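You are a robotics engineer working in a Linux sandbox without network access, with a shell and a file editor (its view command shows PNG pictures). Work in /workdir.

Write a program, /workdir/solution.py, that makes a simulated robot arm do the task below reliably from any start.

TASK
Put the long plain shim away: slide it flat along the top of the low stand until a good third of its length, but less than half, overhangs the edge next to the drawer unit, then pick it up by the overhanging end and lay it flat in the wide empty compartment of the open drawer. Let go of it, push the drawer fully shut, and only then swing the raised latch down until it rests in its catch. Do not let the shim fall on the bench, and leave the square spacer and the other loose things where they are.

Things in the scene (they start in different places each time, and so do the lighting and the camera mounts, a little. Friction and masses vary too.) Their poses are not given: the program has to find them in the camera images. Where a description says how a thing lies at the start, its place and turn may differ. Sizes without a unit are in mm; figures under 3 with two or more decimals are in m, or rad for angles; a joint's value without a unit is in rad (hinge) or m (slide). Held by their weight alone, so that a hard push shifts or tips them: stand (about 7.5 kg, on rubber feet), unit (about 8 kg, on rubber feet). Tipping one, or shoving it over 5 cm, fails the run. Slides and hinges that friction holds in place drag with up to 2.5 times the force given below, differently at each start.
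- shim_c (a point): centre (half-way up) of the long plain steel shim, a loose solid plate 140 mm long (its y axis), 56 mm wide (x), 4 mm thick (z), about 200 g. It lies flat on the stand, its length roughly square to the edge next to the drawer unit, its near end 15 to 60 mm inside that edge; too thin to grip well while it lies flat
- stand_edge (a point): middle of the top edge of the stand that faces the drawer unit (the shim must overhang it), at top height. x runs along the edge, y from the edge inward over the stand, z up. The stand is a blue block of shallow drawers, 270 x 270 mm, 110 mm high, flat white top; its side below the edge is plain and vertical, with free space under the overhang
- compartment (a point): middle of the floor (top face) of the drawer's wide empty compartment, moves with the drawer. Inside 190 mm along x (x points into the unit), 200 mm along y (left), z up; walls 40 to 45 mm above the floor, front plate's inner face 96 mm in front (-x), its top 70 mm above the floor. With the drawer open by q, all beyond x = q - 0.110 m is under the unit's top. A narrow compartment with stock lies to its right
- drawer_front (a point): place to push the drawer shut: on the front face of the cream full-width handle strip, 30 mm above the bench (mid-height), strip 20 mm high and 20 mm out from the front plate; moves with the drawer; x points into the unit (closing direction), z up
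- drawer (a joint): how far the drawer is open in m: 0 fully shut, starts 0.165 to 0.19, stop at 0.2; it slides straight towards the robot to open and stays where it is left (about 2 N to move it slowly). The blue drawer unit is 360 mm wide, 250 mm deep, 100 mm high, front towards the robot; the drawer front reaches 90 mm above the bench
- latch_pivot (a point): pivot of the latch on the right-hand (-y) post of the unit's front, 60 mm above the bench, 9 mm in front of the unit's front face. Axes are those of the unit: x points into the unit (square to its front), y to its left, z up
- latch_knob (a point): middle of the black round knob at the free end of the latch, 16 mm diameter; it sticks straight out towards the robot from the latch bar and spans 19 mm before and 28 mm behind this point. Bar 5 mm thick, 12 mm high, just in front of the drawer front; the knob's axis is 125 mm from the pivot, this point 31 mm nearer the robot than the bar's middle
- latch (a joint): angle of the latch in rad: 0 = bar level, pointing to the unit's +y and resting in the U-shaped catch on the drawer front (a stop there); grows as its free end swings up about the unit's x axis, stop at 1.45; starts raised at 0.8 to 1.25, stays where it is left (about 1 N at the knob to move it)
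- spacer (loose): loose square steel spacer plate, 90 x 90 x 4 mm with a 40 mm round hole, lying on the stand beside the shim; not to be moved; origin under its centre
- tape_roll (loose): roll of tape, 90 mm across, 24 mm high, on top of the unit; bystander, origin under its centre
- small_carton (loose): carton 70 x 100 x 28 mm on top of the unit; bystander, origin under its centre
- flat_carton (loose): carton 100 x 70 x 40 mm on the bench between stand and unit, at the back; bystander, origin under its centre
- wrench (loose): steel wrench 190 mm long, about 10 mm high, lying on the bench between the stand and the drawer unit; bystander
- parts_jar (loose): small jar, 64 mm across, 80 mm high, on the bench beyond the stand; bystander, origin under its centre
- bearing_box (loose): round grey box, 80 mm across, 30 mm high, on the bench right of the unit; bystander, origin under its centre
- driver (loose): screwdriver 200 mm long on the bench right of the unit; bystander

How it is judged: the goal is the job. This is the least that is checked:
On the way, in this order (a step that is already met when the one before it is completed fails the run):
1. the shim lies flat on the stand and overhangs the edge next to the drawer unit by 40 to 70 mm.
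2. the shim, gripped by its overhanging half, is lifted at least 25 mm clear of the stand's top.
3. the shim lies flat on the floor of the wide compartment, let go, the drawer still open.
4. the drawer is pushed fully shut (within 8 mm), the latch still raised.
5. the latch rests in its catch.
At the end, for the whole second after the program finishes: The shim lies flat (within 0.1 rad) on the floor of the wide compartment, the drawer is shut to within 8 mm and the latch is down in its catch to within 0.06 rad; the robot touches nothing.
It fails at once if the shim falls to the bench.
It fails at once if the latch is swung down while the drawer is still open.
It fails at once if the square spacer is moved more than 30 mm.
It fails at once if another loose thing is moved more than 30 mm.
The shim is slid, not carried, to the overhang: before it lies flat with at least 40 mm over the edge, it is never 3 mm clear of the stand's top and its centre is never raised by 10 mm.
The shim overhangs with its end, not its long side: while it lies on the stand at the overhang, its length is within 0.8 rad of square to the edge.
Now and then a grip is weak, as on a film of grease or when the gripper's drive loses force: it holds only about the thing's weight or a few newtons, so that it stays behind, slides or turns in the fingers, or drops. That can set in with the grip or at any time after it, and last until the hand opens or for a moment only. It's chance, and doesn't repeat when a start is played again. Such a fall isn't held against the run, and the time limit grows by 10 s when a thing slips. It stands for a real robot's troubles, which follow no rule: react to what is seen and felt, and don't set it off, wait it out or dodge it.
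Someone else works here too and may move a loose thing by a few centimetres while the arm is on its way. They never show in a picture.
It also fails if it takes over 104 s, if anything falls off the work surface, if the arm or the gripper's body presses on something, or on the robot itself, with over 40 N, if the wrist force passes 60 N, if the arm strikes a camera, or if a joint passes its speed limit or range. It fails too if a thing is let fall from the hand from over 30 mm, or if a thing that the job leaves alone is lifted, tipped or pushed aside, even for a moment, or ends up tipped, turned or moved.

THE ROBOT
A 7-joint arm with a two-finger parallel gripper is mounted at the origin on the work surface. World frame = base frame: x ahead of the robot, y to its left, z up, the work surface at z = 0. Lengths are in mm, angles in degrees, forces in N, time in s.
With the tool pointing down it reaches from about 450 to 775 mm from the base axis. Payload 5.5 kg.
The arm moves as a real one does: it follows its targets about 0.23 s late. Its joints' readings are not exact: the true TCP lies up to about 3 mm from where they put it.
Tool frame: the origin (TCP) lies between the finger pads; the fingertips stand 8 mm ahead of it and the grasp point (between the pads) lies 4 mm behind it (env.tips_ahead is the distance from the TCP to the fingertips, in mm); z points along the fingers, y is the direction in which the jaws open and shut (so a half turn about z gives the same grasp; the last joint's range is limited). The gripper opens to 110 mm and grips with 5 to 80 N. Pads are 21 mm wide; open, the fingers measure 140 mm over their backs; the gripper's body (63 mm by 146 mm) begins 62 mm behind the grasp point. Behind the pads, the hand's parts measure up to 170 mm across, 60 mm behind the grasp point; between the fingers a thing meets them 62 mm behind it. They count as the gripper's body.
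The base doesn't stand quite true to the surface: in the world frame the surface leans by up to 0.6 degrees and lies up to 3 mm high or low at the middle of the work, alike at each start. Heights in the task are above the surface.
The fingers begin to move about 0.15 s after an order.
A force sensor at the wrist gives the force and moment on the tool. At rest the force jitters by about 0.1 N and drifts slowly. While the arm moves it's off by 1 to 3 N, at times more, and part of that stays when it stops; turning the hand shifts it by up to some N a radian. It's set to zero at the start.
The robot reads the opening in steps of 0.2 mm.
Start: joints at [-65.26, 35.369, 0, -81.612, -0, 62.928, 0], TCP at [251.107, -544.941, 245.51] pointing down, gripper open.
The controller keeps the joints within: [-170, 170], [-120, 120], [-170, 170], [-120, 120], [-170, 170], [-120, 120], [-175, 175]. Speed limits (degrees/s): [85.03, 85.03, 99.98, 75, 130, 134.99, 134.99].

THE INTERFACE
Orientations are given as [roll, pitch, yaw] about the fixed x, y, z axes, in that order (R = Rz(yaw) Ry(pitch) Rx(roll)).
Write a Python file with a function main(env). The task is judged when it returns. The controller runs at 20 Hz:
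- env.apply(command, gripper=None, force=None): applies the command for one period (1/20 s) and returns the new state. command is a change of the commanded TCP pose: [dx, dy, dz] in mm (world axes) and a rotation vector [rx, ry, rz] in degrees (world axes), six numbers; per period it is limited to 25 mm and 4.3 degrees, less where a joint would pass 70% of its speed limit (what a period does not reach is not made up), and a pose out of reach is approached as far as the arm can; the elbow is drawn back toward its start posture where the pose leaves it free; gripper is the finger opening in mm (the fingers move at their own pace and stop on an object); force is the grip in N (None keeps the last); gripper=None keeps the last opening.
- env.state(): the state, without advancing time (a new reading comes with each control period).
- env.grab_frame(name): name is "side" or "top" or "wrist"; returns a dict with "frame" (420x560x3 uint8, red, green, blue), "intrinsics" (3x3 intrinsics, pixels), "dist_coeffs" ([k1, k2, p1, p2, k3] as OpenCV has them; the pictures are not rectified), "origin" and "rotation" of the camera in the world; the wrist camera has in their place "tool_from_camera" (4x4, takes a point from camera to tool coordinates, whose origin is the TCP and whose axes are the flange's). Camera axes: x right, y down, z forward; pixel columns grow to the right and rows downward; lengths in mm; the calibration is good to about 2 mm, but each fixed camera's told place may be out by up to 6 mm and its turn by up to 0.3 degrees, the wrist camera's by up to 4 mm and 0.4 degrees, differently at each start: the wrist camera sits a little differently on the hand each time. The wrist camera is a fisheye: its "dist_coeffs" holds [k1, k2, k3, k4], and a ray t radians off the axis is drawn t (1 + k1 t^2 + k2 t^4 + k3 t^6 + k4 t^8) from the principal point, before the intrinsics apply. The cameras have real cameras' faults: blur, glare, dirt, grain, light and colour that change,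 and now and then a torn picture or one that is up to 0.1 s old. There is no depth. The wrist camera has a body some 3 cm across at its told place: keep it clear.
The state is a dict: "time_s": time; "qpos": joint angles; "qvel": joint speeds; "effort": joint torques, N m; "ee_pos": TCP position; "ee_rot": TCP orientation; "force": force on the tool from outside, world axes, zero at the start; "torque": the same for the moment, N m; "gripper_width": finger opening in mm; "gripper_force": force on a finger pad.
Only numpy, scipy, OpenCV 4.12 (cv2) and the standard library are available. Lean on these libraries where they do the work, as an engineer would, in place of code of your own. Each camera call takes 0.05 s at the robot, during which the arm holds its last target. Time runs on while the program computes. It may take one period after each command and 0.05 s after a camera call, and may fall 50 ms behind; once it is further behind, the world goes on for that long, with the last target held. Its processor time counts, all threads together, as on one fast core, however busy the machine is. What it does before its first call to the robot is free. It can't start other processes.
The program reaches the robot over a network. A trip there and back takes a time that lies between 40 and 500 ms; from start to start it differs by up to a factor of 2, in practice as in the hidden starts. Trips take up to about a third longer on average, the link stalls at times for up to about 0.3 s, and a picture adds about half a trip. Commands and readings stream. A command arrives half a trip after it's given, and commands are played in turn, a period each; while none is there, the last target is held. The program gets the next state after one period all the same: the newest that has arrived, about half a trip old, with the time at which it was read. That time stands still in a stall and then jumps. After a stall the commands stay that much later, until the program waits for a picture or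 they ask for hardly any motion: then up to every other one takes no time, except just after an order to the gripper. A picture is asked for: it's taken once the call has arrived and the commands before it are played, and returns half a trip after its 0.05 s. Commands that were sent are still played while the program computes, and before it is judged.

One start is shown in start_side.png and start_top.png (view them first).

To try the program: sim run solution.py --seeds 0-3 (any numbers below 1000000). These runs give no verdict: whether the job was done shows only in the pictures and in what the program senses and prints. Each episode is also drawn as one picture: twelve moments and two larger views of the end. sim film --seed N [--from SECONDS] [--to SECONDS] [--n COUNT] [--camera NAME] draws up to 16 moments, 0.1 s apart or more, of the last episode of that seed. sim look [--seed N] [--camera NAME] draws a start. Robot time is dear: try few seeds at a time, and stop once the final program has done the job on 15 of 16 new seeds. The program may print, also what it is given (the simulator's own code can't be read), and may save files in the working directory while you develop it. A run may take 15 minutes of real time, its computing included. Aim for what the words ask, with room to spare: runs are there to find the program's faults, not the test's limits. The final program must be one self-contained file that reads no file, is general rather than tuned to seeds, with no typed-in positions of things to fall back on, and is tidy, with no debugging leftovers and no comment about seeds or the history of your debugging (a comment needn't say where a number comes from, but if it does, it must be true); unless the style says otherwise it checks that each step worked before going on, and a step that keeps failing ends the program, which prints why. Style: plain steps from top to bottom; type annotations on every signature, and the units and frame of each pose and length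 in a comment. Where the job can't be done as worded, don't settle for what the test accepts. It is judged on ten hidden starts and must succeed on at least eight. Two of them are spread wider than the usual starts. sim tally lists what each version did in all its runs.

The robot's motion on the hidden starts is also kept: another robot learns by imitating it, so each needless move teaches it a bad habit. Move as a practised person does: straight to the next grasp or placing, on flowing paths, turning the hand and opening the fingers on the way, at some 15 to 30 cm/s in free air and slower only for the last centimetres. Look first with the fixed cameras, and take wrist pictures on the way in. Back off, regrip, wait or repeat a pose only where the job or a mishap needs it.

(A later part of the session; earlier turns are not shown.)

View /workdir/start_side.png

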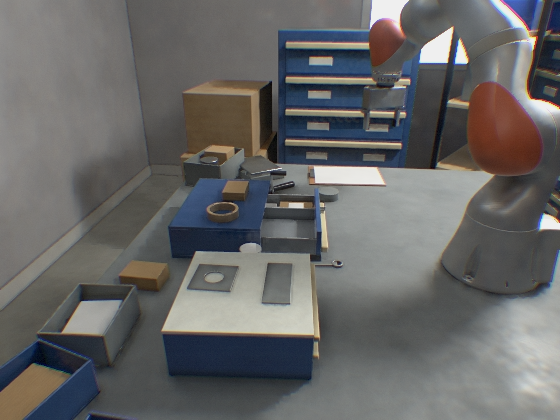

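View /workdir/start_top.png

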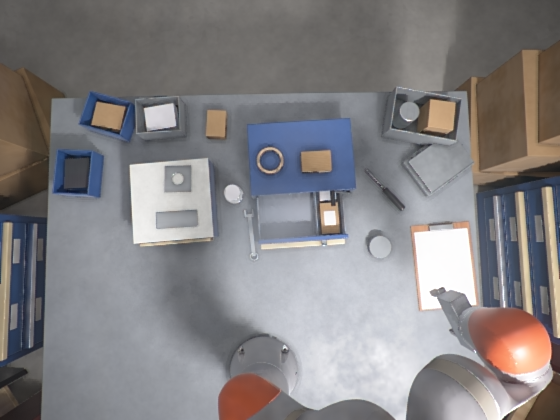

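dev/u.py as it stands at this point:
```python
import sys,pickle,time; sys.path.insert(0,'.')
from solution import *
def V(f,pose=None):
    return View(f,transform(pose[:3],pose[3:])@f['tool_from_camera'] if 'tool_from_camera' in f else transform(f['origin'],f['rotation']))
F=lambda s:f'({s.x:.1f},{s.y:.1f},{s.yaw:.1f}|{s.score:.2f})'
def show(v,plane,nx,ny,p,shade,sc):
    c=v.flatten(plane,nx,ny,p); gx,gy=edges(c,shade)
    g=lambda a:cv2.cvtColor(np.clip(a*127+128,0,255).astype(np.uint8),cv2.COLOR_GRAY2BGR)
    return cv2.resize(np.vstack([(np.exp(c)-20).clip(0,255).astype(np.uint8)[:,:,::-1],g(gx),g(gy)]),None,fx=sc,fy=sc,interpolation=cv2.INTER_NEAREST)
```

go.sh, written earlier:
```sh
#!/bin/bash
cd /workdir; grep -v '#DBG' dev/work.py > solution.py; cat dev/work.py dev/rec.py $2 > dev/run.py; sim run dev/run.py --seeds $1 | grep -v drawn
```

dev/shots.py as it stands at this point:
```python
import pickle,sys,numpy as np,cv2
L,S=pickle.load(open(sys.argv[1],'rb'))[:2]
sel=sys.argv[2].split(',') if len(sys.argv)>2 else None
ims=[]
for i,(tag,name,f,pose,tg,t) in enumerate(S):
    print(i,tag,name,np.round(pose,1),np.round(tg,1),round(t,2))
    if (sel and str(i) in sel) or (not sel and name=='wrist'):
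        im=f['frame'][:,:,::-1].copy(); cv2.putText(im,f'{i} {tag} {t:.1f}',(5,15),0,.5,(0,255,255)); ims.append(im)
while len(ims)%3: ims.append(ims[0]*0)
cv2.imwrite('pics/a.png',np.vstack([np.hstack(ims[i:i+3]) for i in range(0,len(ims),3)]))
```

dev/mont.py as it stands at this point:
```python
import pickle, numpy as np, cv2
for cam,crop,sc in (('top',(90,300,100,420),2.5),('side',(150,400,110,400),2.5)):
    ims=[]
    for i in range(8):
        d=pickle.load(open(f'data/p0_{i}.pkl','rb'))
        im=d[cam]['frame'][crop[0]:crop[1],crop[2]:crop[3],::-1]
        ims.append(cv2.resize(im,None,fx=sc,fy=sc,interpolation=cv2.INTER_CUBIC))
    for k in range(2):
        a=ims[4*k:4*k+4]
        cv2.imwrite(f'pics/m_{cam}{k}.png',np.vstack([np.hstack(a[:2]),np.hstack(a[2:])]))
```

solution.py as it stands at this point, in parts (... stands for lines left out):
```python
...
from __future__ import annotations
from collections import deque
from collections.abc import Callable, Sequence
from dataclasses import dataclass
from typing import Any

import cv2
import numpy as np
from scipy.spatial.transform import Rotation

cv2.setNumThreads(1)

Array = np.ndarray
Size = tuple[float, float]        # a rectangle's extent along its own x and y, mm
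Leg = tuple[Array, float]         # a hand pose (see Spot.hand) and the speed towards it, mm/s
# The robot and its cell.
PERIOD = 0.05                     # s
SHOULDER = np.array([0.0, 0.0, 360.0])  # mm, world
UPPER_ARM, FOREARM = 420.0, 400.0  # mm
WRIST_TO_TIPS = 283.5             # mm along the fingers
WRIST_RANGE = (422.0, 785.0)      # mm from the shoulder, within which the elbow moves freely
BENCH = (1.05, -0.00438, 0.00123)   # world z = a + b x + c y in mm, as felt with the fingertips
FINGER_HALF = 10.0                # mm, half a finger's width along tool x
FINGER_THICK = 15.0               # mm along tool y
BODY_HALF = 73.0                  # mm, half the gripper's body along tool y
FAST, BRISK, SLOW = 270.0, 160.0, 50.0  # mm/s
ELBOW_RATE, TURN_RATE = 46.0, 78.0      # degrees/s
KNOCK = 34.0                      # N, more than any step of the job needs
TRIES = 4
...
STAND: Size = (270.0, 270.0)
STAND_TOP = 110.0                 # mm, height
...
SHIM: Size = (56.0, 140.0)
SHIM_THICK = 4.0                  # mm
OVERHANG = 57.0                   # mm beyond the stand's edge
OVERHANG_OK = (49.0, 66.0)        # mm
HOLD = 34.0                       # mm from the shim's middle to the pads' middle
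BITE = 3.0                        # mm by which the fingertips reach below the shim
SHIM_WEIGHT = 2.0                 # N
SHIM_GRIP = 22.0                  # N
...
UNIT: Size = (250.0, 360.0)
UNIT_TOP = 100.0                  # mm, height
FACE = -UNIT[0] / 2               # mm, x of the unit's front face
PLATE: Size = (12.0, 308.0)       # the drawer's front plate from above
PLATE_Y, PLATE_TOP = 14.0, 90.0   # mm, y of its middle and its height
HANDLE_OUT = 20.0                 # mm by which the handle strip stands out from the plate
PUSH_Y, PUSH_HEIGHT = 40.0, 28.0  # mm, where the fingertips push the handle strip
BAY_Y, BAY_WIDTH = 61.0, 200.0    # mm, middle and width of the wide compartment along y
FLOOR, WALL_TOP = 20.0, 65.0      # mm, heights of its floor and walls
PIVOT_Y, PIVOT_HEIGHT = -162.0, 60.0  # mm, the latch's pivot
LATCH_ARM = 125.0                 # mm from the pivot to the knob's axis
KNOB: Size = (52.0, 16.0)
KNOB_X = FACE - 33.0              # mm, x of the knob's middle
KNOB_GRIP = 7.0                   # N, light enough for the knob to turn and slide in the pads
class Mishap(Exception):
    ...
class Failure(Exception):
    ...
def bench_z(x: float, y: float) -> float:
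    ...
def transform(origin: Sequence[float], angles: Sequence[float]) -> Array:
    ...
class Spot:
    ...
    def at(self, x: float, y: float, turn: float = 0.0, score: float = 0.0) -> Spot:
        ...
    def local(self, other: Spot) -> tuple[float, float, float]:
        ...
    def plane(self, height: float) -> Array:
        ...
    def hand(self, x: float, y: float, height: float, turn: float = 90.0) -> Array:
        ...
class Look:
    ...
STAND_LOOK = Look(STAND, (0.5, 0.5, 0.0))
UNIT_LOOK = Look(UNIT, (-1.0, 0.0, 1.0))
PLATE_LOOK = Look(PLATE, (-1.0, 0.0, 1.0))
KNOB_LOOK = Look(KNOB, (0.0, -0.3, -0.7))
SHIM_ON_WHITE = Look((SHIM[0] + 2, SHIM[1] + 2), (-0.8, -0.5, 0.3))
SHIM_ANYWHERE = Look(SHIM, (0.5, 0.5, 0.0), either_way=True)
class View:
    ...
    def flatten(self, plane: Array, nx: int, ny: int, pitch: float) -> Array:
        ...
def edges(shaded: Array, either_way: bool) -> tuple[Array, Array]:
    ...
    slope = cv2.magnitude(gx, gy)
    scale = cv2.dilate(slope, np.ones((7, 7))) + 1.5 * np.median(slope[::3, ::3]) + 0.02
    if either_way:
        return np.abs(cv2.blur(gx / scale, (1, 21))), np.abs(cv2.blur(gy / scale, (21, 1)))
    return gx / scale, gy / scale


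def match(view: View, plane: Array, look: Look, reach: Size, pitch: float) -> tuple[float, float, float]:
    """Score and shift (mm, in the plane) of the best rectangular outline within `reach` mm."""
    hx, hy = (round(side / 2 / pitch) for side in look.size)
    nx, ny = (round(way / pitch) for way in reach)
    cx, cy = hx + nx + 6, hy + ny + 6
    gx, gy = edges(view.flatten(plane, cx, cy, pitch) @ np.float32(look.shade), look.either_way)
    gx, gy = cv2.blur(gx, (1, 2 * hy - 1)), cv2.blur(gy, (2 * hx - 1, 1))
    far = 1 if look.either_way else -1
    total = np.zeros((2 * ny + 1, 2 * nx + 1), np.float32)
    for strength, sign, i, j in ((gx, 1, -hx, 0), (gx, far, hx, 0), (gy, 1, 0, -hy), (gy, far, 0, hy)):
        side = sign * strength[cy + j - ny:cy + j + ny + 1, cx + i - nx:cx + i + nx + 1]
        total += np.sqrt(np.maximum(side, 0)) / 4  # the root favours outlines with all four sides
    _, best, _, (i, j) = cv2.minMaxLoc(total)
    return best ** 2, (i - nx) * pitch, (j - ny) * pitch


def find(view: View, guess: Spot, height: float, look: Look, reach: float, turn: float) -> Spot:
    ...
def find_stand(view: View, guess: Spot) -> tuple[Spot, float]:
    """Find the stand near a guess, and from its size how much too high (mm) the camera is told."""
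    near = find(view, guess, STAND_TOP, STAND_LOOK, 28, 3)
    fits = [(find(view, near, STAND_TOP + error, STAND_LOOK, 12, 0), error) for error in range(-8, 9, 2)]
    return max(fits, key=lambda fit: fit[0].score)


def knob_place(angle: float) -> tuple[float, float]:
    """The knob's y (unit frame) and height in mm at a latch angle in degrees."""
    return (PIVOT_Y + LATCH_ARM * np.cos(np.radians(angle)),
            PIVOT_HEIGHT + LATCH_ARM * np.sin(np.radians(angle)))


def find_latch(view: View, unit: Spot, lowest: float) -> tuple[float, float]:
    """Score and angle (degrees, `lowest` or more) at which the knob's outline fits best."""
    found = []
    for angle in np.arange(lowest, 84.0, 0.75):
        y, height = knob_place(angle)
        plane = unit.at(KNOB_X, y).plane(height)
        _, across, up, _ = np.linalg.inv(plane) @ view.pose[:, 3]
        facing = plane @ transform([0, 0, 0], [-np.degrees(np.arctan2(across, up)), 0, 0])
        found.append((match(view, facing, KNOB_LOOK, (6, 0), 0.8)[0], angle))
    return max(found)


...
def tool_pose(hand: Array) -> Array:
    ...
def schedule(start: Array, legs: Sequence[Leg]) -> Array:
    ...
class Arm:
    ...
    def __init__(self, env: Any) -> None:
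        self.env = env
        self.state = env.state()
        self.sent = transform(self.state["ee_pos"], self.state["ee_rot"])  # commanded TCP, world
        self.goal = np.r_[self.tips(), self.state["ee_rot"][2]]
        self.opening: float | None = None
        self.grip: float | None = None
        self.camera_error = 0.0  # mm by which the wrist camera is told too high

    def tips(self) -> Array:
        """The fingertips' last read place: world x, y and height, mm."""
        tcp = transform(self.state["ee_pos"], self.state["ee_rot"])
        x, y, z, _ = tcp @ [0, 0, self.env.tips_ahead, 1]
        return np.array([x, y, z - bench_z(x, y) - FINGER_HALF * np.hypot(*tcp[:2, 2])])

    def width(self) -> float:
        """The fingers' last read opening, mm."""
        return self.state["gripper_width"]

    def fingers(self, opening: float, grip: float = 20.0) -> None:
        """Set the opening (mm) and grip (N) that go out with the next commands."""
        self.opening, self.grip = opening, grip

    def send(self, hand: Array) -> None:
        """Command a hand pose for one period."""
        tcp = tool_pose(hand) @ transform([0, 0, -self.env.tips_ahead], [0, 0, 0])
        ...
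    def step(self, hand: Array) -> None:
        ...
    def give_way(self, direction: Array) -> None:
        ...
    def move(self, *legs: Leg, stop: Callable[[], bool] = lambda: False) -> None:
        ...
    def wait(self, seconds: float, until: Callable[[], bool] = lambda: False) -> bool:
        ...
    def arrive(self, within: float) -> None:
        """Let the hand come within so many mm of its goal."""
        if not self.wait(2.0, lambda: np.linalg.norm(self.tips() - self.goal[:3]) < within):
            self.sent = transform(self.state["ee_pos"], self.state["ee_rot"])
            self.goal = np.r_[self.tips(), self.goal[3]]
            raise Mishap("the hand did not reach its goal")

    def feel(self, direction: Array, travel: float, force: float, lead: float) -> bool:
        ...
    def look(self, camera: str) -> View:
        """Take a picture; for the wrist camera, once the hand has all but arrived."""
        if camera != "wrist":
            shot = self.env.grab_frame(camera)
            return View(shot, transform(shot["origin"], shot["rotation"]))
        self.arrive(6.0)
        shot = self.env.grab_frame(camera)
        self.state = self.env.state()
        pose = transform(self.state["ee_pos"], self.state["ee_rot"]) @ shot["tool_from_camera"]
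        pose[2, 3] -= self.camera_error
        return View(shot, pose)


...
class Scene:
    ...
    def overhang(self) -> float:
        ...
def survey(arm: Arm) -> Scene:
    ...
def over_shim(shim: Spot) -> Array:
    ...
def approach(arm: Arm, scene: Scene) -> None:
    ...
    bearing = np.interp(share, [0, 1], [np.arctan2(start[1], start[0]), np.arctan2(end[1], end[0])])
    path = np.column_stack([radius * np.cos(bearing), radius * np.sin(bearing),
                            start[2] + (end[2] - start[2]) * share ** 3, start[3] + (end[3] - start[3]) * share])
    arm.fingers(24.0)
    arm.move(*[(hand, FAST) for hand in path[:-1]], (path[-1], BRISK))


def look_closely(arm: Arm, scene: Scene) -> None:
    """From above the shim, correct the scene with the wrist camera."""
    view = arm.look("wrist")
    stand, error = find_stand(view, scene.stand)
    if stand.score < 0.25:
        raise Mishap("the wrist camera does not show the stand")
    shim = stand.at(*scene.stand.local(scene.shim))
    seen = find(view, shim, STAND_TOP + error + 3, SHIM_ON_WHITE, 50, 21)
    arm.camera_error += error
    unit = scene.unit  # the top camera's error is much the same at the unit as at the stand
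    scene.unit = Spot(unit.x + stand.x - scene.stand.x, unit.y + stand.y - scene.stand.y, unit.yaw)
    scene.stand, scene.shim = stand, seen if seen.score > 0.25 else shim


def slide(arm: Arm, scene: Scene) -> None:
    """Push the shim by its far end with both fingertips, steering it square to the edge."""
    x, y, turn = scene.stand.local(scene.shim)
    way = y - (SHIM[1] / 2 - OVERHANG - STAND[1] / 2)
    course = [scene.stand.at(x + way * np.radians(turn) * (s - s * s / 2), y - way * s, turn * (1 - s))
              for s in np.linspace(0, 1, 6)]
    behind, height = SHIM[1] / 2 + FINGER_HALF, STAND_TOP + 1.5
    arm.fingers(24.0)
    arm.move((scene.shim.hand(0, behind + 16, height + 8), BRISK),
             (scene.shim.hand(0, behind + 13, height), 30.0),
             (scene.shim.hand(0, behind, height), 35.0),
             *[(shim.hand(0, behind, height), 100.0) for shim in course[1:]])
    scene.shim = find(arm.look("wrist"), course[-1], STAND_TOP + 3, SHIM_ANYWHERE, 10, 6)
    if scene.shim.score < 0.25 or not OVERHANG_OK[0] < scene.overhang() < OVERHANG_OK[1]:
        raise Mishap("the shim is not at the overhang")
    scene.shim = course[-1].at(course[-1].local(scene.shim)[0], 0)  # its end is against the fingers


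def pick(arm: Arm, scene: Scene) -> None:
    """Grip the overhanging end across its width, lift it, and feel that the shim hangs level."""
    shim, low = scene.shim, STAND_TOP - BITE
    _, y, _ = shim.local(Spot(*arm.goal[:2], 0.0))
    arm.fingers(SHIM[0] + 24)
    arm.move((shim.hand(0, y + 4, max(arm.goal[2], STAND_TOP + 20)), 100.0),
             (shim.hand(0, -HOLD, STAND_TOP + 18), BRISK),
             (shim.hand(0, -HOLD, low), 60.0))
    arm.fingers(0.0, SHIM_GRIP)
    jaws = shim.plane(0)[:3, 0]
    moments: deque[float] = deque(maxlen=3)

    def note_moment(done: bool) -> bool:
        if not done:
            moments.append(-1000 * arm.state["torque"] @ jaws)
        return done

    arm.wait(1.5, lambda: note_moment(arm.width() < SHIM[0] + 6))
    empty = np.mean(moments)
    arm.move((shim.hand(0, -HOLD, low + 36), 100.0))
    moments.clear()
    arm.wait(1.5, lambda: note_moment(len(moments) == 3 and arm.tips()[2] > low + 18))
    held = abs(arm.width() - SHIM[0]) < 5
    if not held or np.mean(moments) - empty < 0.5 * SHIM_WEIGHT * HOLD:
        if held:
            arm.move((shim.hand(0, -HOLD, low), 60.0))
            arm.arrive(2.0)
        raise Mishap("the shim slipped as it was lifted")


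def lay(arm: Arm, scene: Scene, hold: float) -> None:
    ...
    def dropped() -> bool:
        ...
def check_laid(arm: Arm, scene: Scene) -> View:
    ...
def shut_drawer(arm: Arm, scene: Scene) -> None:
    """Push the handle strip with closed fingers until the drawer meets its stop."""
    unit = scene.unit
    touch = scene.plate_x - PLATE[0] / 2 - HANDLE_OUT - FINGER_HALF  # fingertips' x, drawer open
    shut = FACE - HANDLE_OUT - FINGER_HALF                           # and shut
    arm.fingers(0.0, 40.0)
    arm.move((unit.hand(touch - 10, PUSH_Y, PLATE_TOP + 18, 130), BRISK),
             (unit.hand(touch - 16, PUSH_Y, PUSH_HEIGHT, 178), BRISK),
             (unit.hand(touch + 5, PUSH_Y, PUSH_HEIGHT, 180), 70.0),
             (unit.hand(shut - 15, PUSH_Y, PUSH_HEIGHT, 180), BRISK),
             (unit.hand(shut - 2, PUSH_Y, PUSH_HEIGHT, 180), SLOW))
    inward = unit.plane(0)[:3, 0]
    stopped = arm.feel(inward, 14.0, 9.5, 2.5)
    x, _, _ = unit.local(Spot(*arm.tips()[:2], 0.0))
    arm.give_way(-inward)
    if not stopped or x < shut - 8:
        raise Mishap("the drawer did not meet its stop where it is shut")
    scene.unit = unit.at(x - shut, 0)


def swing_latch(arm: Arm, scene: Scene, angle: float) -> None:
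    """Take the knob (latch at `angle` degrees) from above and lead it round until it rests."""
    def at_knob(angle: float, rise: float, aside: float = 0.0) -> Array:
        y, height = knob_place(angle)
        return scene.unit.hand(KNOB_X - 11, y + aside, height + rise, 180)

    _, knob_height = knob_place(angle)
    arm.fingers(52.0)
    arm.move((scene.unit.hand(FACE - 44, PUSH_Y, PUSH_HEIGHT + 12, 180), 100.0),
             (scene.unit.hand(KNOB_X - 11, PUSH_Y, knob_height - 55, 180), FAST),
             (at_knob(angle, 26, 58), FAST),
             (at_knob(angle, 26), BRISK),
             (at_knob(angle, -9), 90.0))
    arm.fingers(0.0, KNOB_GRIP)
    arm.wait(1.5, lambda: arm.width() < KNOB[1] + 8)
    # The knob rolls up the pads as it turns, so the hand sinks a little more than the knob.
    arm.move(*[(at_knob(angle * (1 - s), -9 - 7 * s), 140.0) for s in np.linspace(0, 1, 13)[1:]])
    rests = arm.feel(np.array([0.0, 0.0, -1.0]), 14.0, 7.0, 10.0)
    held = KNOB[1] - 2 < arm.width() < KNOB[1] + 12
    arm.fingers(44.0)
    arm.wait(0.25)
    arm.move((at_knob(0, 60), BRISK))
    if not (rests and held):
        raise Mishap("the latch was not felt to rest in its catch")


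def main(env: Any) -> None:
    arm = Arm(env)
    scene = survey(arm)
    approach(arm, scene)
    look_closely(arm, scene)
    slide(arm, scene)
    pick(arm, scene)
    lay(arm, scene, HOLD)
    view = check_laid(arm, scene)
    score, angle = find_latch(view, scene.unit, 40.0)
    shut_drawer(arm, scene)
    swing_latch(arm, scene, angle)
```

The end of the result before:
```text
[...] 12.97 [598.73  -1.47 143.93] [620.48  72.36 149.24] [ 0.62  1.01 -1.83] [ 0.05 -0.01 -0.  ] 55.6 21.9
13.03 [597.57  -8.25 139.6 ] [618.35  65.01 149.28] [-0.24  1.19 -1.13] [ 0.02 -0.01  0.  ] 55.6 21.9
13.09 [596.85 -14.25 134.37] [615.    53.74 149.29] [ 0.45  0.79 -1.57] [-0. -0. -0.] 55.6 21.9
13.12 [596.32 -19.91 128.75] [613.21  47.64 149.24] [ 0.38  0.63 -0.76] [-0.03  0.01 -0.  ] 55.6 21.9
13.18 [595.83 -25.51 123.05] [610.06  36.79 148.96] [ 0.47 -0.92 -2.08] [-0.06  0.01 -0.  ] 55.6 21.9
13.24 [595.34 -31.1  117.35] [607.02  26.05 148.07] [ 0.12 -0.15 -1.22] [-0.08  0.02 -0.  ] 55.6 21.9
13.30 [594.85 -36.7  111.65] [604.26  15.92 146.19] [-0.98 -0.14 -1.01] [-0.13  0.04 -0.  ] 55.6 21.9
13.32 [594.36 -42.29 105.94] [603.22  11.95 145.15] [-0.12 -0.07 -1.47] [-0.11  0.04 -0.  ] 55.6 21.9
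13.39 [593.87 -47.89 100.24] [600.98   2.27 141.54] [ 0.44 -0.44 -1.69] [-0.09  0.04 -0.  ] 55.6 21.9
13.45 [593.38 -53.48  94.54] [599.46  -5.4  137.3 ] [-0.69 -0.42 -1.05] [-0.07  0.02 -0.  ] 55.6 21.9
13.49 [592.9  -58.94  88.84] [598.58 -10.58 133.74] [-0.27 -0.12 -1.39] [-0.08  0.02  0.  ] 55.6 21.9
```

```bash
cd /workdir; python - <<'E'
s=open('dev/work.py').read()
def rep(a,b):
    global s
    assert s.count(a)==1,(a,s.count(a)); s=s.replace(a,b)
rep("FINGER_HALF = 10.0 ","FINGER_HALF = 10.5 ")
rep("def knob_place(",'''def find_step(view: View, plane: Array, length: float) -> float:
    """Where (mm along a plane's x, within 7) the picture darkens most across `length` mm of its y axis."""
    pitch = 0.25  # mm per cell
    profile = view.flatten(plane, 36, round(length / 2 / pitch), pitch).mean(axis=(0, 2))
    return (np.argmin(gaussian_filter1d(profile, 3, order=1)[8:-8]) - 28) * pitch


def find_fingers(view: View, tips: Array, opening: float) -> Array:
    """How far (tool x and y, mm) the fingertips show from their pose (4x4, world), against the white top."""
    ends = [find_step(view, tips @ transform([-FINGER_HALF, side * (opening / 2 + 6), 0], [0, 0, 0]), 5)
            for side in (-1, 1)]
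    pads = [side * find_step(view, tips @ transform([0, side * opening / 2, 0], [0, 0, side * 90]), 10)
            for side in (-1, 1)]
    return np.array([np.mean(ends), np.mean(pads)])


def knob_place(''')
rep("from scipy.spatial","from scipy.ndimage import gaussian_filter1d\nfrom scipy.spatial")
rep("for error in range(-8, 9, 2)]\n    return max(fits, key=lambda fit: fit[0].score)",'''for error in errors]
    scores = np.array([spot.score for spot in fits])
    weights = np.maximum(scores - 0.75 * scores.max(), 0)
    return fits[np.argmax(scores)], np.average(errors, weights=weights)''')
rep("    fits = [(find(view, near, STAND_TOP + error, STAND_LOOK, 12, 0), error) ","    errors = np.arange(-10.0, 11.0, 2.0)\n    fits = [find(view, near, STAND_TOP + error, STAND_LOOK, 12, 0) ")
open('dev/work.py','w').write(s)
E
grep -v '#DBG' dev/work.py > solution.py
cat > dev/t6.py <<'E'
from u import *
stops={0:1.27,1:.94,5:2.42,4:5.58,3:7.11,2:-.32}
for r in range(6):
    L,S=pickle.load(open(f'data/r{r}.pkl','rb')); top=V(S[0][2]); under=Spot(top.pose[0,3],top.pose[1,3],0)
    st=find(top,under.at(80,330),110,STAND_LOOK,260,27); un=find(top,under.at(230,-100),100,UNIT_LOOK,260,27)
    v=V(S[2][2],S[2][3]); sw,e=find_stand(v,st); v.pose[2,3]-=e
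    T=transform(S[2][3][:3],S[2][3][3:]); off=find_fingers(v,T@transform([0,0,8],[0,0,0]),24)
    mount=transform([-off[0],-off[1],e],[0,0,0])@S[2][2]['tool_from_camera']
    W=lambda i:View(S[i][2],transform(S[i][3][:3],S[i][3][3:])@mount)
    s2=find(W(2),sw,110,STAND_LOOK,8,0)
    p=S[3][3]; ex=Spot(p[0],p[1],p[5]-90).at(0,-80.5); a=ex.local(find(W(3),ex,113,SHIM_ANYWHERE,10,6))
    p=S[4][3]; ex=Spot(p[0],p[1],p[5]-90).at(0,34); b=ex.local(find(W(4),ex,23,SHIM_ANYWHERE,10,6))
    uc=Spot(un.x+s2.x-st.x,un.y+s2.y-st.y,un.yaw); uw=find(W(4),uc,100,UNIT_LOOK,8,0)
    fe=find_step(W(4),uc.at(FACE+3,20,180).plane(100),60)
    print(r,'e',round(e,1),'off',off,'pushed',np.round(a,1),'laid',np.round(b,1),'stop',round(stops[r]+sw.x-s2.x,1),'unit',np.round(uc.local(uw),1),round(uw.score,2),np.round(find_latch(W(4),uc,40),2))
E
python dev/t6.py
```

```text
0 e 1.5 off [ 2.25  -0.875] pushed [-3. -1.  0.] laid [ 1.8 -5.  -2. ] stop 1.6 unit [ 1.5 -2.7  0. ] 0.29 [ 0.19 52.  ]
1 e 2.0 off [1. 3.] pushed [-2.  -0.   0.5] laid [-0. -1.  0.] stop 3.6 unit [ 1.5 -0.2  0. ] 0.32 [ 0.23 59.5 ]
2 e 3.0 off [-0.125 -0.375] pushed [-2.  -1.   0.5] laid [ 1.  1. -2.] stop -1.6 unit [-2.7 -5.5 -0.5] 0.26 [ 0.25 49.  ]
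3 e -1.1 off [-2.875 -1.25 ] pushed [ 3. -0.  0.] laid [-0.   1.  -0.5] stop 5.7 unit [ 4.  -6.8 -0.5] 0.31 [ 0.21 60.25]
4 e -2.3 off [-1.125  0.125] pushed [0. 0. 0.] laid [-3.  0.  0.] stop 5.4 unit [ 4.  -5.5 -0.5] 0.35 [ 0.18 53.5 ]
5 e 0.8 off [2.5 0. ] pushed [0. 0. 0.] laid [ 1.   1.  -1.5] stop 2.7 unit [ 1.3 -1.5 -1. ] 0.4 [ 0.27 58.75]
```

```bash
cd /workdir; python - <<'E'
s=open('dev/work.py').read()
def rep(a,b):
    global s
    assert s.count(a)==1,(a,s.count(a)); s=s.replace(a,b)
rep("        self.camera_error = 0.0  # mm by which the wrist camera is told too high\n","        self.camera_shift = np.zeros(3)  # mm, tool frame: the wrist camera's true place less the told\n")
rep('''        pose = transform(self.state["ee_pos"], self.state["ee_rot"]) @ shot["tool_from_camera"]
        pose[2, 3] -= self.camera_error
        return View(shot, pose)
''','''        return self.wrist_view(shot)

    def wrist_view(self, shot: dict[str, Any]) -> View:
        """A wrist picture taken where the hand was last read."""
        return View(shot, self.tcp(self.camera_shift) @ shot["tool_from_camera"])
''')
rep('''    def tips(self) -> Array:
        """The fingertips' last read place: world x, y and height, mm."""
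        tcp = transform(self.state["ee_pos"], self.state["ee_rot"])
        x, y, z, _ = tcp @ [0, 0, self.env.tips_ahead, 1]
        return np.array([x, y, z - bench_z(x, y) - FINGER_HALF * np.hypot(*tcp[:2, 2])])
''','''    def tcp(self, shift: Sequence[float] = (0.0, 0.0, 0.0)) -> Array:
        """The last read pose (4x4, world) of the TCP, or of a point `shift` mm from it in the tool frame."""
        return transform(self.state["ee_pos"], self.state["ee_rot"]) @ transform(shift, [0, 0, 0])

    def tips(self) -> Array:
        """The fingertips' last read place: world x, y and height, mm."""
        pose = self.tcp([0, 0, self.env.tips_ahead])
        x, y, z = pose[:3, 3]
        return np.array([x, y, z - bench_z(x, y) - FINGER_HALF * np.hypot(*pose[:2, 2])])
''')
rep('self.sent = transform(self.state["ee_pos"], self.state["ee_rot"])  # commanded TCP, world','self.sent = self.tcp()  # the commanded TCP')
rep('            self.sent = transform(self.state["ee_pos"], self.state["ee_rot"])\n','            self.sent = self.tcp()\n')
rep('''grip: float = 20.0) -> None:
        """Set the opening (mm) and grip (N) that go out with the next commands."""''','''grip: float | None = None) -> None:
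        """Set the opening (mm) and, if given, the grip (N); they go out with the next commands."""''')
a=s.index('def look_closely('); b=s.index('def slide(')
s=s[:a]+'''def look_closely(arm: Arm, scene: Scene) -> None:
    """From above the shim, true up the wrist camera on the stand and the fingertips, then the scene."""
    view = arm.look("wrist")
    stand, error = find_stand(view, scene.stand)
    if stand.score < 0.25:
        raise Mishap("the wrist camera does not show the stand")
    arm.camera_shift[2] += error
    tips = arm.tcp([0, 0, arm.env.tips_ahead])
    arm.camera_shift[:2] -= find_fingers(arm.wrist_view(view.shot), tips, arm.width())
    view = arm.wrist_view(view.shot)
    stand = find(view, stand, STAND_TOP, STAND_LOOK, 8, 0)
    shim = stand.at(*scene.stand.local(scene.shim))
    seen = find(view, shim, STAND_TOP + 3, SHIM_ON_WHITE, 50, 21)
    print("close", stand, arm.camera_shift, shim, seen)  #DBG
    unit = scene.unit  # the top camera's error is much the same at the unit as at the stand
    scene.unit = Spot(unit.x + stand.x - scene.stand.x, unit.y + stand.y - scene.stand.y, unit.yaw)
    scene.stand, scene.shim = stand, seen if seen.score > 0.25 else shim


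'''+s[b:]
rep('''(shim.hand(0, -HOLD, low), 60.0))
    arm.fingers(0.0, SHIM_GRIP)''','''(shim.hand(0, -HOLD, low), SLOW))
    arm.wait(0.1)
    arm.fingers(0.0, SHIM_GRIP)''')
rep("shut = FACE - HANDLE_OUT - FINGER_HALF    ","shut = FACE + 2 - HANDLE_OUT - FINGER_HALF")
rep("(unit.hand(shut - 2, PUSH_Y","(unit.hand(shut - 0.5, PUSH_Y")
rep("shut - 15, PUSH_Y","shut - 12, PUSH_Y")
rep("arm.feel(inward, 14.0, 9.5, 2.5)","arm.feel(inward, 12.0, 9.0, 2.3)")
rep('''    # The knob rolls up the pads as it turns, so the hand sinks a little more than the knob.
    arm.move(*[(at_knob(angle * (1 - s), -9 - 7 * s), 140.0)''','''    arm.move(*[(at_knob(angle * (1 - s), -9 - 5 * s ** 4), 140.0)''')
rep('''    score, angle = find_latch(view, scene.unit, 40.0)
''','''    seen = find(view, scene.unit, UNIT_TOP, UNIT_LOOK, 8, 0)
    x, y, _ = scene.unit.local(seen)
    print("unit", x, y, seen)  #DBG
    scene.unit = scene.unit.at(x, y / 2)
    score, angle = find_latch(view, scene.unit, 40.0)
''')
open('dev/work.py','w').write(s)
E
dev/go.sh 7-12
```

```text
seed 7: ran (28.6 s, 0.69 s of it while the program computed)
  peaks (forces smoothed over 0.04 s; joint_speed as a share of its limit): {'wrist_N': 21.91, 'joint_speed': 0.41}
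  printed:
    survey (493.2,250.5,-3.5|0.75) (760.3,-159.2,4.0|0.66) 0.56 -4.0 (496.7,262.3,-3.5|0.71) 5.34 (434.4,237.2,-6.0|0.56)
    close (495.0,255.7,-4.0|0.67) [ 0.  -1.4  1.1] (432.6,231.1,-6.5|0.00) (431.5,230.2,-7.0|0.67)
    pushed (422.6,138.4,-4.0|0.00) (423.3,143.4,-5.5|0.26) 51.93
    lift 12.6 2.69 70.19 55.78 21.84 [ 0.3 -0.6 -2.7]
    laid (535.9,-108.7,4.0|0.00) (537.5,-101.5,2.5|0.53)
    unit 0.02 -2.75 (762.3,-156.7,3.0|0.22)
    knob 0.18 47.5 46.75
    shut True -0.34 21.47
    latch 47.5 True 15.9 [-4.9 11.4 11.3] 43.13 25.89
    saved r 6
seed 8: ran (30.67 s, 0.87 s of it while the program computed)
  peaks (forces smoothed over 0.04 s; joint_speed as a share of its limit): {'wrist_N': 26.7, 'joint_speed': 0.41}
  printed:
    survey (525.0,346.5,3.5|0.74) (754.5,-137.8,-1.5|0.64) 0.56 0.0 (521.1,345.0,4.0|0.67) 5.76 (581.6,317.0,0.5|0.32)
    close (521.9,353.0,3.5|0.71) [-0.4 -1.9  1.7] (582.1,324.6,0.0|0.00) (585.4,319.8,1.0|0.51)
    pushed (588.7,234.9,3.5|0.00) (588.7,235.9,4.0|0.45) 56.01
    lift 12.96 -11.15 67.57 55.55 21.92 [ 0.3  0.3 -1.7]
    laid (532.5,-64.5,-1.5|0.00) (532.2,-76.5,-2.5|0.47)
    unit -1.48 -5.52 (749.7,-136.7,-2.0|0.16)
    knob 0.23 64.75 64.75
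    shut True 2.14 22.84
    latch 64.75 True 15.68 [-5.7  1.1  7.2] 42.28 27.94
    saved r 9
seed 9: ran (30.58 s, 0.72 s of it while the program computed)
  peaks (forces smoothed over 0.04 s; joint_speed as a share of its limit): {'wrist_N': 26.41, 'joint_speed': 0.43}
  printed:
    survey (607.6,314.7,4.0|0.39) (807.3,-134.4,4.5|0.54) 0.49 -4.0 (593.8,337.8,4.5|0.70) 6.55 (654.4,322.2,-2.0|0.50)
    close (596.8,315.2,3.5|0.69) [0.4 0.9 1.5] (657.1,298.5,-3.0|0.00) (659.2,299.3,-5.5|0.36)
    pushed (657.4,196.7,3.5|0.00) (651.5,195.9,4.5|0.50) 57.37
    lift 13.19 -9.51 51.14 55.55 21.95 [-1.1 -1.3 -1.3]
    laid (569.9,-90.6,4.5|0.00) (569.9,-90.6,4.0|0.66)
    unit 1.57 -5.44 (798.5,-139.2,3.0|0.20)
    knob 0.18 54.25 52.75
    shut True 1.35 22.94
    latch 54.25 True 15.9 [-6.3 13.9 12.3] 41.19 27.82
    saved r 7
seed 10: ran (31.02 s, 0.69 s of it while the program computed)
  peaks (forces smoothed over 0.04 s; joint_speed as a share of its limit): {'wrist_N': 23.65, 'joint_speed': 0.41}
  printed:
    survey (657.2,341.8,-5.0|0.65) (742.5,-201.3,4.0|0.65) 0.52 4.0 (654.4,350.1,-4.5|0.76) -0.35 (587.4,339.7,-7.0|0.67)
    close (653.7,344.9,-5.5|0.57) [-1.8 -3.  -0.4] (586.6,335.8,-8.0|0.00) (590.1,332.2,-9.0|0.50)
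    pushed (577.1,229.8,-5.5|0.00) (574.2,231.0,-5.0|0.38) 56.01
    lift 13.66 -0.67 56.85 55.55 21.99 [ 0.3  0.  -2.1]
    laid (516.8,-152.6,4.0|0.00) (516.7,-151.6,4.0|0.69)
    unit 2.76 -2.74 (741.9,-200.7,3.5|0.38)
    knob 0.24 60.25 58.75
    shut True 0.27 23.29
    latch 60.25 True 15.9 [-3.1 11.2 11.6] 40.4 28.18
    saved r 8
seed 11: ran (29.9 s, 0.83 s of it while the program computed)
  peaks (forces smoothed over 0.04 s; joint_speed as a share of its limit): {'wrist_N': 25.63, 'joint_speed': 0.43}
  printed:
    survey (513.8,286.9,-6.5|0.35) (786.1,-122.6,-4.0|0.63) 0.55 -3.0 (525.4,287.4,-6.5|0.62) 3.99 (465.1,270.1,-4.5|0.39)
    close (517.7,286.5,-7.5|0.63) [-5.1  0.9 -1.2] (457.1,270.3,-5.5|0.00) (459.9,267.2,-4.5|0.40)
    pushed (449.9,172.4,-7.5|0.00) (450.6,170.2,-6.0|0.38) 59.0
    lift 12.91 -7.27 54.51 55.55 21.92 [-1.  -0.1 -0.9]
    laid (572.8,-46.7,-4.0|0.00) (572.7,-48.7,-5.0|0.62)
    unit 1.0 -2.5 (790.9,-125.6,-4.0|0.17)
    knob 0.18 54.25 53.5
    shut True 0.66 22.26
    latch 54.25 True 21.28 [ 1.  14.   7.3] 39.31 27.1
    saved r 11
seed 12: stopped at 11.85 s: the program stopped with an error, or used up its computing time (11.85 s, 0.62 s of it while the program computed)
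  peaks (forces smoothed over 0.04 s; joint_speed as a share of its limit): {'wrist_N': 2.34, 'joint_speed': 0.34}
  printed:
    Traceback (most recent call last):
      File "/workdir/dev/run.py", line 626, in main
        try: _main(r)
             ~~~~~^^^
      File "/workdir/dev/run.py", line 595, in main
        slide(arm, scene)
        ~~~~~^^^^^^^^^^^^
      File "/workdir/dev/run.py", line 470, in slide
        raise Mishap("the shim is not at the overhang")
    program.Mishap: the shim is not at the overhang
    survey (438.4,407.6,-4.5|0.66) (765.2,-141.7,-4.5|0.65) 0.57 -2.0 (438.6,410.3,-4.0|0.57) 4.27 (528.4,484.9,-5.0|0.22)
    close (435.0,399.6,-5.0|0.62) [-6.9  0.4  2.1] (526.1,472.6,-6.0|0.00) (535.4,468.6,-14.0|0.12)
    pushed (506.7,270.8,-5.0|0.00) (501.4,266.0,-4.0|0.20) 62.28
    saved r 10
6 run
```

```bash
cd /workdir; cat > dev/shots.py <<'E'
import pickle,sys,numpy as np,cv2
ims=[]
for a in sys.argv[1:]:
    r,sel=a.split(':'); L,S=pickle.load(open(f'data/r{r}.pkl','rb'))[:2]
    for i in (range(len(S)) if sel=='a' else map(int,sel.split(','))):
        tag,name,f,pose,tg,t=S[i]
        im=f['frame'][:,:,::-1].copy(); cv2.putText(im,f'r{r}:{i} {t:.1f}',(5,15),0,.5,(0,255,255)); ims.append(im)
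while len(ims)%3: ims.append(ims[0]*0)
cv2.imwrite('pics/a.png',np.vstack([np.hstack(ims[i:i+3]) for i in range(0,len(ims),3)]))
E
python dev/shots.py 10:a 6:3,4 11:2 7:3 9:4
```

View /workdir/pics/a.png

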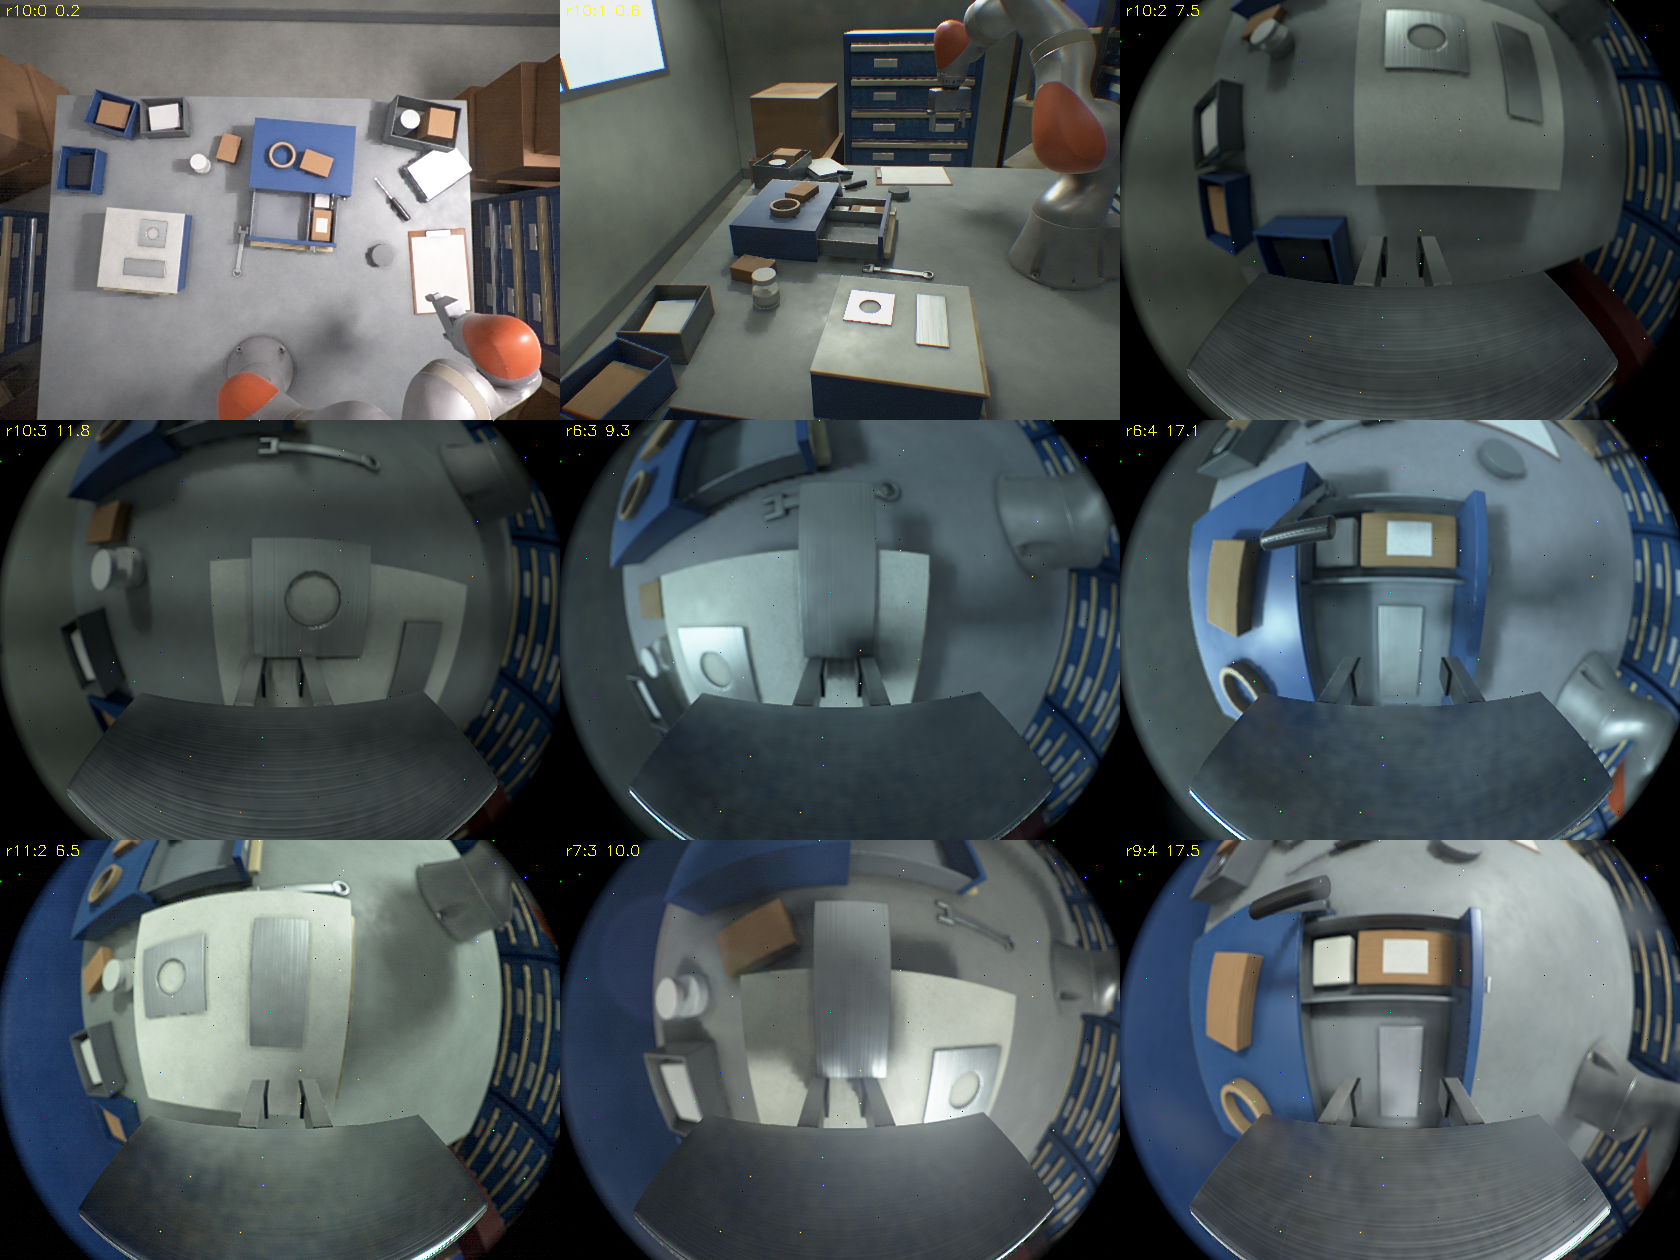

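```bash
cd /workdir; python - <<'E'
s=open('dev/work.py').read()
def rep(a,b):
    global s
    assert s.count(a)==1,(a,s.count(a)); s=s.replace(a,b)
a=s.index('def match('); b=s.index('def find_step(')
s=s[:a]+'''def outline(view: View, plane: Array, look: Look, nx: int, ny: int, pitch: float) -> Array:
    """Scores (0 to 1) of a rectangle on a plane, shifted by up to nx and ny cells of `pitch` mm."""
    hx, hy = (round(side / 2 / pitch) for side in look.size)
    cx, cy = hx + nx + 6, hy + ny + 6
    gx, gy = edges(view.flatten(plane, cx, cy, pitch) @ np.float32(look.shade), look.either_way)
    gx, gy = cv2.blur(gx, (1, 2 * hy - 1)), cv2.blur(gy, (2 * hx - 1, 1))
    far = 1 if look.either_way else -1
    sides = [sign * strength[cy + j - ny:cy + j + ny + 1, cx + i - nx:cx + i + nx + 1]
             for strength, sign, i, j in ((gx, 1, -hx, 0), (gx, far, hx, 0), (gy, 1, 0, -hy), (gy, far, 0, hy))]
    return np.sqrt(np.maximum(sides, 0)).mean(axis=0) ** 2  # the root favours outlines with all four sides


def match(views: Sequence[View], plane: Array, look: Look, reach: Size,
          pitch: float) -> tuple[float, float, float]:
    """Score and shift (mm, in the plane, within `reach`) of the rectangle that best fits the views."""
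    nx, ny = (round(way / pitch) for way in reach)
    _, score, _, (i, j) = cv2.minMaxLoc(np.mean([outline(v, plane, look, nx, ny, pitch) for v in views], axis=0))
    return score, (i - nx) * pitch, (j - ny) * pitch


def find(views: Sequence[View], guess: Spot, height: float, look: Look, reach: Size, turn: float) -> Spot:
    """Find a level rectangle at a height (mm), within `reach` mm and `turn` degrees of a guess."""
    coarse, fine = (2.0, 1.0) if max(look.size) < 200 else (4.0, 1.25)  # mm per cell
    for pitch, step in ((coarse, 3.0), (fine, 0.5)):
        found = []
        for angle in np.arange(-(turn // step), turn // step + 1) * step:
            trial = guess.at(0, 0, angle)
            score, x, y = match(views, trial.plane(height), look, reach, pitch)
            found.append(trial.at(x, y, score=score))
        guess, reach, turn = max(found, key=lambda spot: spot.score), (2 * coarse, 2 * coarse), 2.0
    return guess


def find_stand(view: View, guess: Spot) -> tuple[Spot, float]:
    """Find the stand near a guess, and from its size how much too high (mm) the camera is told."""
    near = find([view], guess, STAND_TOP, STAND_LOOK, (28, 28), 3)
    errors = np.arange(-10.0, 11.0, 2.0)
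    fits = [find([view], near, STAND_TOP + error, STAND_LOOK, (12, 16), 0) for error in errors]
    scores = np.array([spot.score for spot in fits])
    weights = np.maximum(scores - 0.75 * scores.max(), 0)
    return fits[np.argmax(scores)], np.average(errors, weights=weights)


def aligned(view: View, stand: Spot) -> View:
    """A fixed camera's view with its pose corrected so that it shows the stand where that is known to be."""
    seen, error = find_stand(view, stand)
    return View(view.shot, stand.plane(STAND_TOP) @ np.linalg.inv(seen.plane(STAND_TOP + error)) @ view.pose)


'''+s[b:]
rep("match(view, facing, KNOB_LOOK","match([view], facing, KNOB_LOOK")
open('dev/work.py','w').write(s)
E
grep -v '#DBG' dev/work.py > solution.py
cat > dev/t7.py <<'E'
from u import *
import glob
def two(views,st,look,pitch=1.5):
    res=[]
    for an in np.arange(-24,25,3):
        t=st.at(0,-15,an); nx,ny=round(98/pitch),round(42/pitch)
        m=np.mean([outline(v,t.plane(113),look,nx,ny,pitch) for v in views],axis=0)
        for k in range(2):
            _,s,_,(i,j)=cv2.minMaxLoc(m); res.append(t.at((i-nx)*pitch,(j-ny)*pitch,score=s)); m[max(j-9,0):j+10,max(i-9,0):i+10]=0
    res.sort(key=lambda s:-s.score); b=res[0]
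    sec=next(s for s in res if np.hypot(s.x-b.x,s.y-b.y)>13)
    x,y,a=st.local(b); return f'{x:4.0f},{y:4.0f},{a:3.0f} {b.score:.2f}/{sec.score:.2f}'
sets=[]
for i in range(8):
    d=pickle.load(open(f'data/p0_{i}.pkl','rb')); sets.append((f'p{i}',V(d['top']),V(d['side']),None))
for r in range(len(glob.glob('data/r*.pkl'))):
    L,S=pickle.load(open(f'data/r{r}.pkl','rb')); sets.append((f'r{r}',V(S[0][2]),V(S[1][2]),V(S[2][2],S[2][3])))
for n,top,side,w in sets[8:]:
    st=find([top],Spot(560,280,0),110,STAND_LOOK,(260,260),27); side=aligned(side,st); w=aligned(w,st)
    for look in (SHIM_ON_WHITE,SHIM_ANYWHERE):
        print(n,'E' if look.either_way else 'D',' | '.join(two(v,st,look) for v in ([top],[side],[top,side],[w])))
E
python dev/t7.py
```

```text
r0 D   73, -42, -6 0.52/0.30 |   77, -53, -6 0.77/0.24 |   77, -53, -6 0.39/0.15 |   73, -42, -9 0.31/0.25
r0 E   70, -42, -6 0.51/0.35 |   77, -53, -6 0.70/0.45 |   70, -42, -6 0.51/0.38 |   71, -44, -6 0.43/0.33
r1 D  -64, -42,  0 0.27/0.27 |  -63, -44,  0 0.80/0.33 |  -63, -42,  0 0.50/0.27 |  -60, -42,  0 0.64/0.33
r1 E   55, -57, -3 0.34/0.32 |  -62, -44,  0 0.72/0.41 |  -63, -44,  0 0.46/0.29 |  -60, -42,  0 0.57/0.35
r2 D   57, -17,  6 0.69/0.28 |   58, -12,  6 0.64/0.37 |   57, -17,  6 0.51/0.29 |   61, -18,  6 0.62/0.26
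r2 E   57, -17,  6 0.63/0.39 |   58, -12,  6 0.60/0.42 |   57, -17,  6 0.59/0.38 |   61, -18,  6 0.58/0.37
r3 D   63, -17, -3 0.20/0.18 |   66, -17, -3 0.71/0.32 |   66, -17, -3 0.43/0.22 |   65, -15, -3 0.46/0.35
r3 E   63, -14, -3 0.34/0.25 |   66, -18, -3 0.65/0.42 |   66, -18, -3 0.44/0.28 |   64, -17, -3 0.54/0.37
r4 D  -58, -27,  0 0.73/0.29 |  -58, -25,  0 0.69/0.35 |  -58, -25,  0 0.68/0.31 |  -56, -28,  0 0.62/0.26
r4 E  -58, -27,  0 0.67/0.38 |  -58, -25,  0 0.61/0.44 |  -58, -27,  0 0.64/0.38 |  -55, -28,  3 0.56/0.34
r5 D   61, -56, -6 0.23/0.22 |   62, -28, -6 0.71/0.39 |   64, -28, -6 0.45/0.30 |   64, -22, -6 0.37/0.37
r5 E   67, -27, -6 0.54/0.33 |   62, -28, -6 0.64/0.49 |   62, -27, -3 0.52/0.34 |   64, -25, -6 0.44/0.40
r6 D  -62, -30, -3 0.60/0.38 |  -61, -28, -3 0.70/0.39 |  -61, -28, -3 0.57/0.29 |  -61, -30, -3 0.72/0.27
r6 E  -62, -30, -3 0.54/0.39 |  -59, -28, -3 0.64/0.41 |  -59, -28, -3 0.55/0.38 |  -61, -30, -3 0.64/0.36
r7 D   57, -19, -6 0.19/0.18 |   58, -20, -6 0.74/0.35 |   58, -20, -6 0.45/0.22 |   60, -20, -9 0.33/0.32
r7 E   57, -16, -6 0.29/0.25 |   58, -20, -6 0.67/0.41 |   58, -20, -6 0.44/0.30 |   58, -21, -6 0.50/0.35
r8 D  -65, -16, -3 0.52/0.24 |  -66, -16, -3 0.75/0.34 |  -66, -16, -3 0.59/0.24 |  -62, -18, -3 0.65/0.32
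r8 E  -68, -16, -3 0.51/0.41 |  -66, -18, -3 0.67/0.47 |  -66, -16, -3 0.56/0.35 |  -62, -19, -3 0.59/0.33
r9 D   60, -36, -3 0.71/0.37 |   62, -33, -3 0.50/0.35 |   61, -35, -3 0.54/0.27 |   60, -36, -3 0.47/0.37
r9 E   60, -36, -3 0.64/0.42 |   62, -38, -3 0.51/0.43 |   60, -38, -3 0.54/0.38 |   62, -36, -3 0.51/0.39
r10 D  -58, -17,  0 0.60/0.34 |  -67, -28,  3 0.38/0.37 |  -58, -15,  0 0.31/0.21 |  -55, -16,  0 0.58/0.30
r10 E  -58, -15,  0 0.54/0.35 |  -58, -20,  0 0.58/0.44 |  -58, -20,  0 0.49/0.38 |  -57, -16,  3 0.54/0.36
r11 D  -60, -26,  0 0.43/0.27 |  -57, -23,  0 0.58/0.26 |  -58, -23,  0 0.42/0.19 |  -55, -27,  3 0.40/0.29
r11 E  -60, -26,  0 0.39/0.32 |  -57, -23,  0 0.54/0.36 |  -58, -27,  0 0.41/0.31 |  -61, -25, -3 0.43/0.34
```

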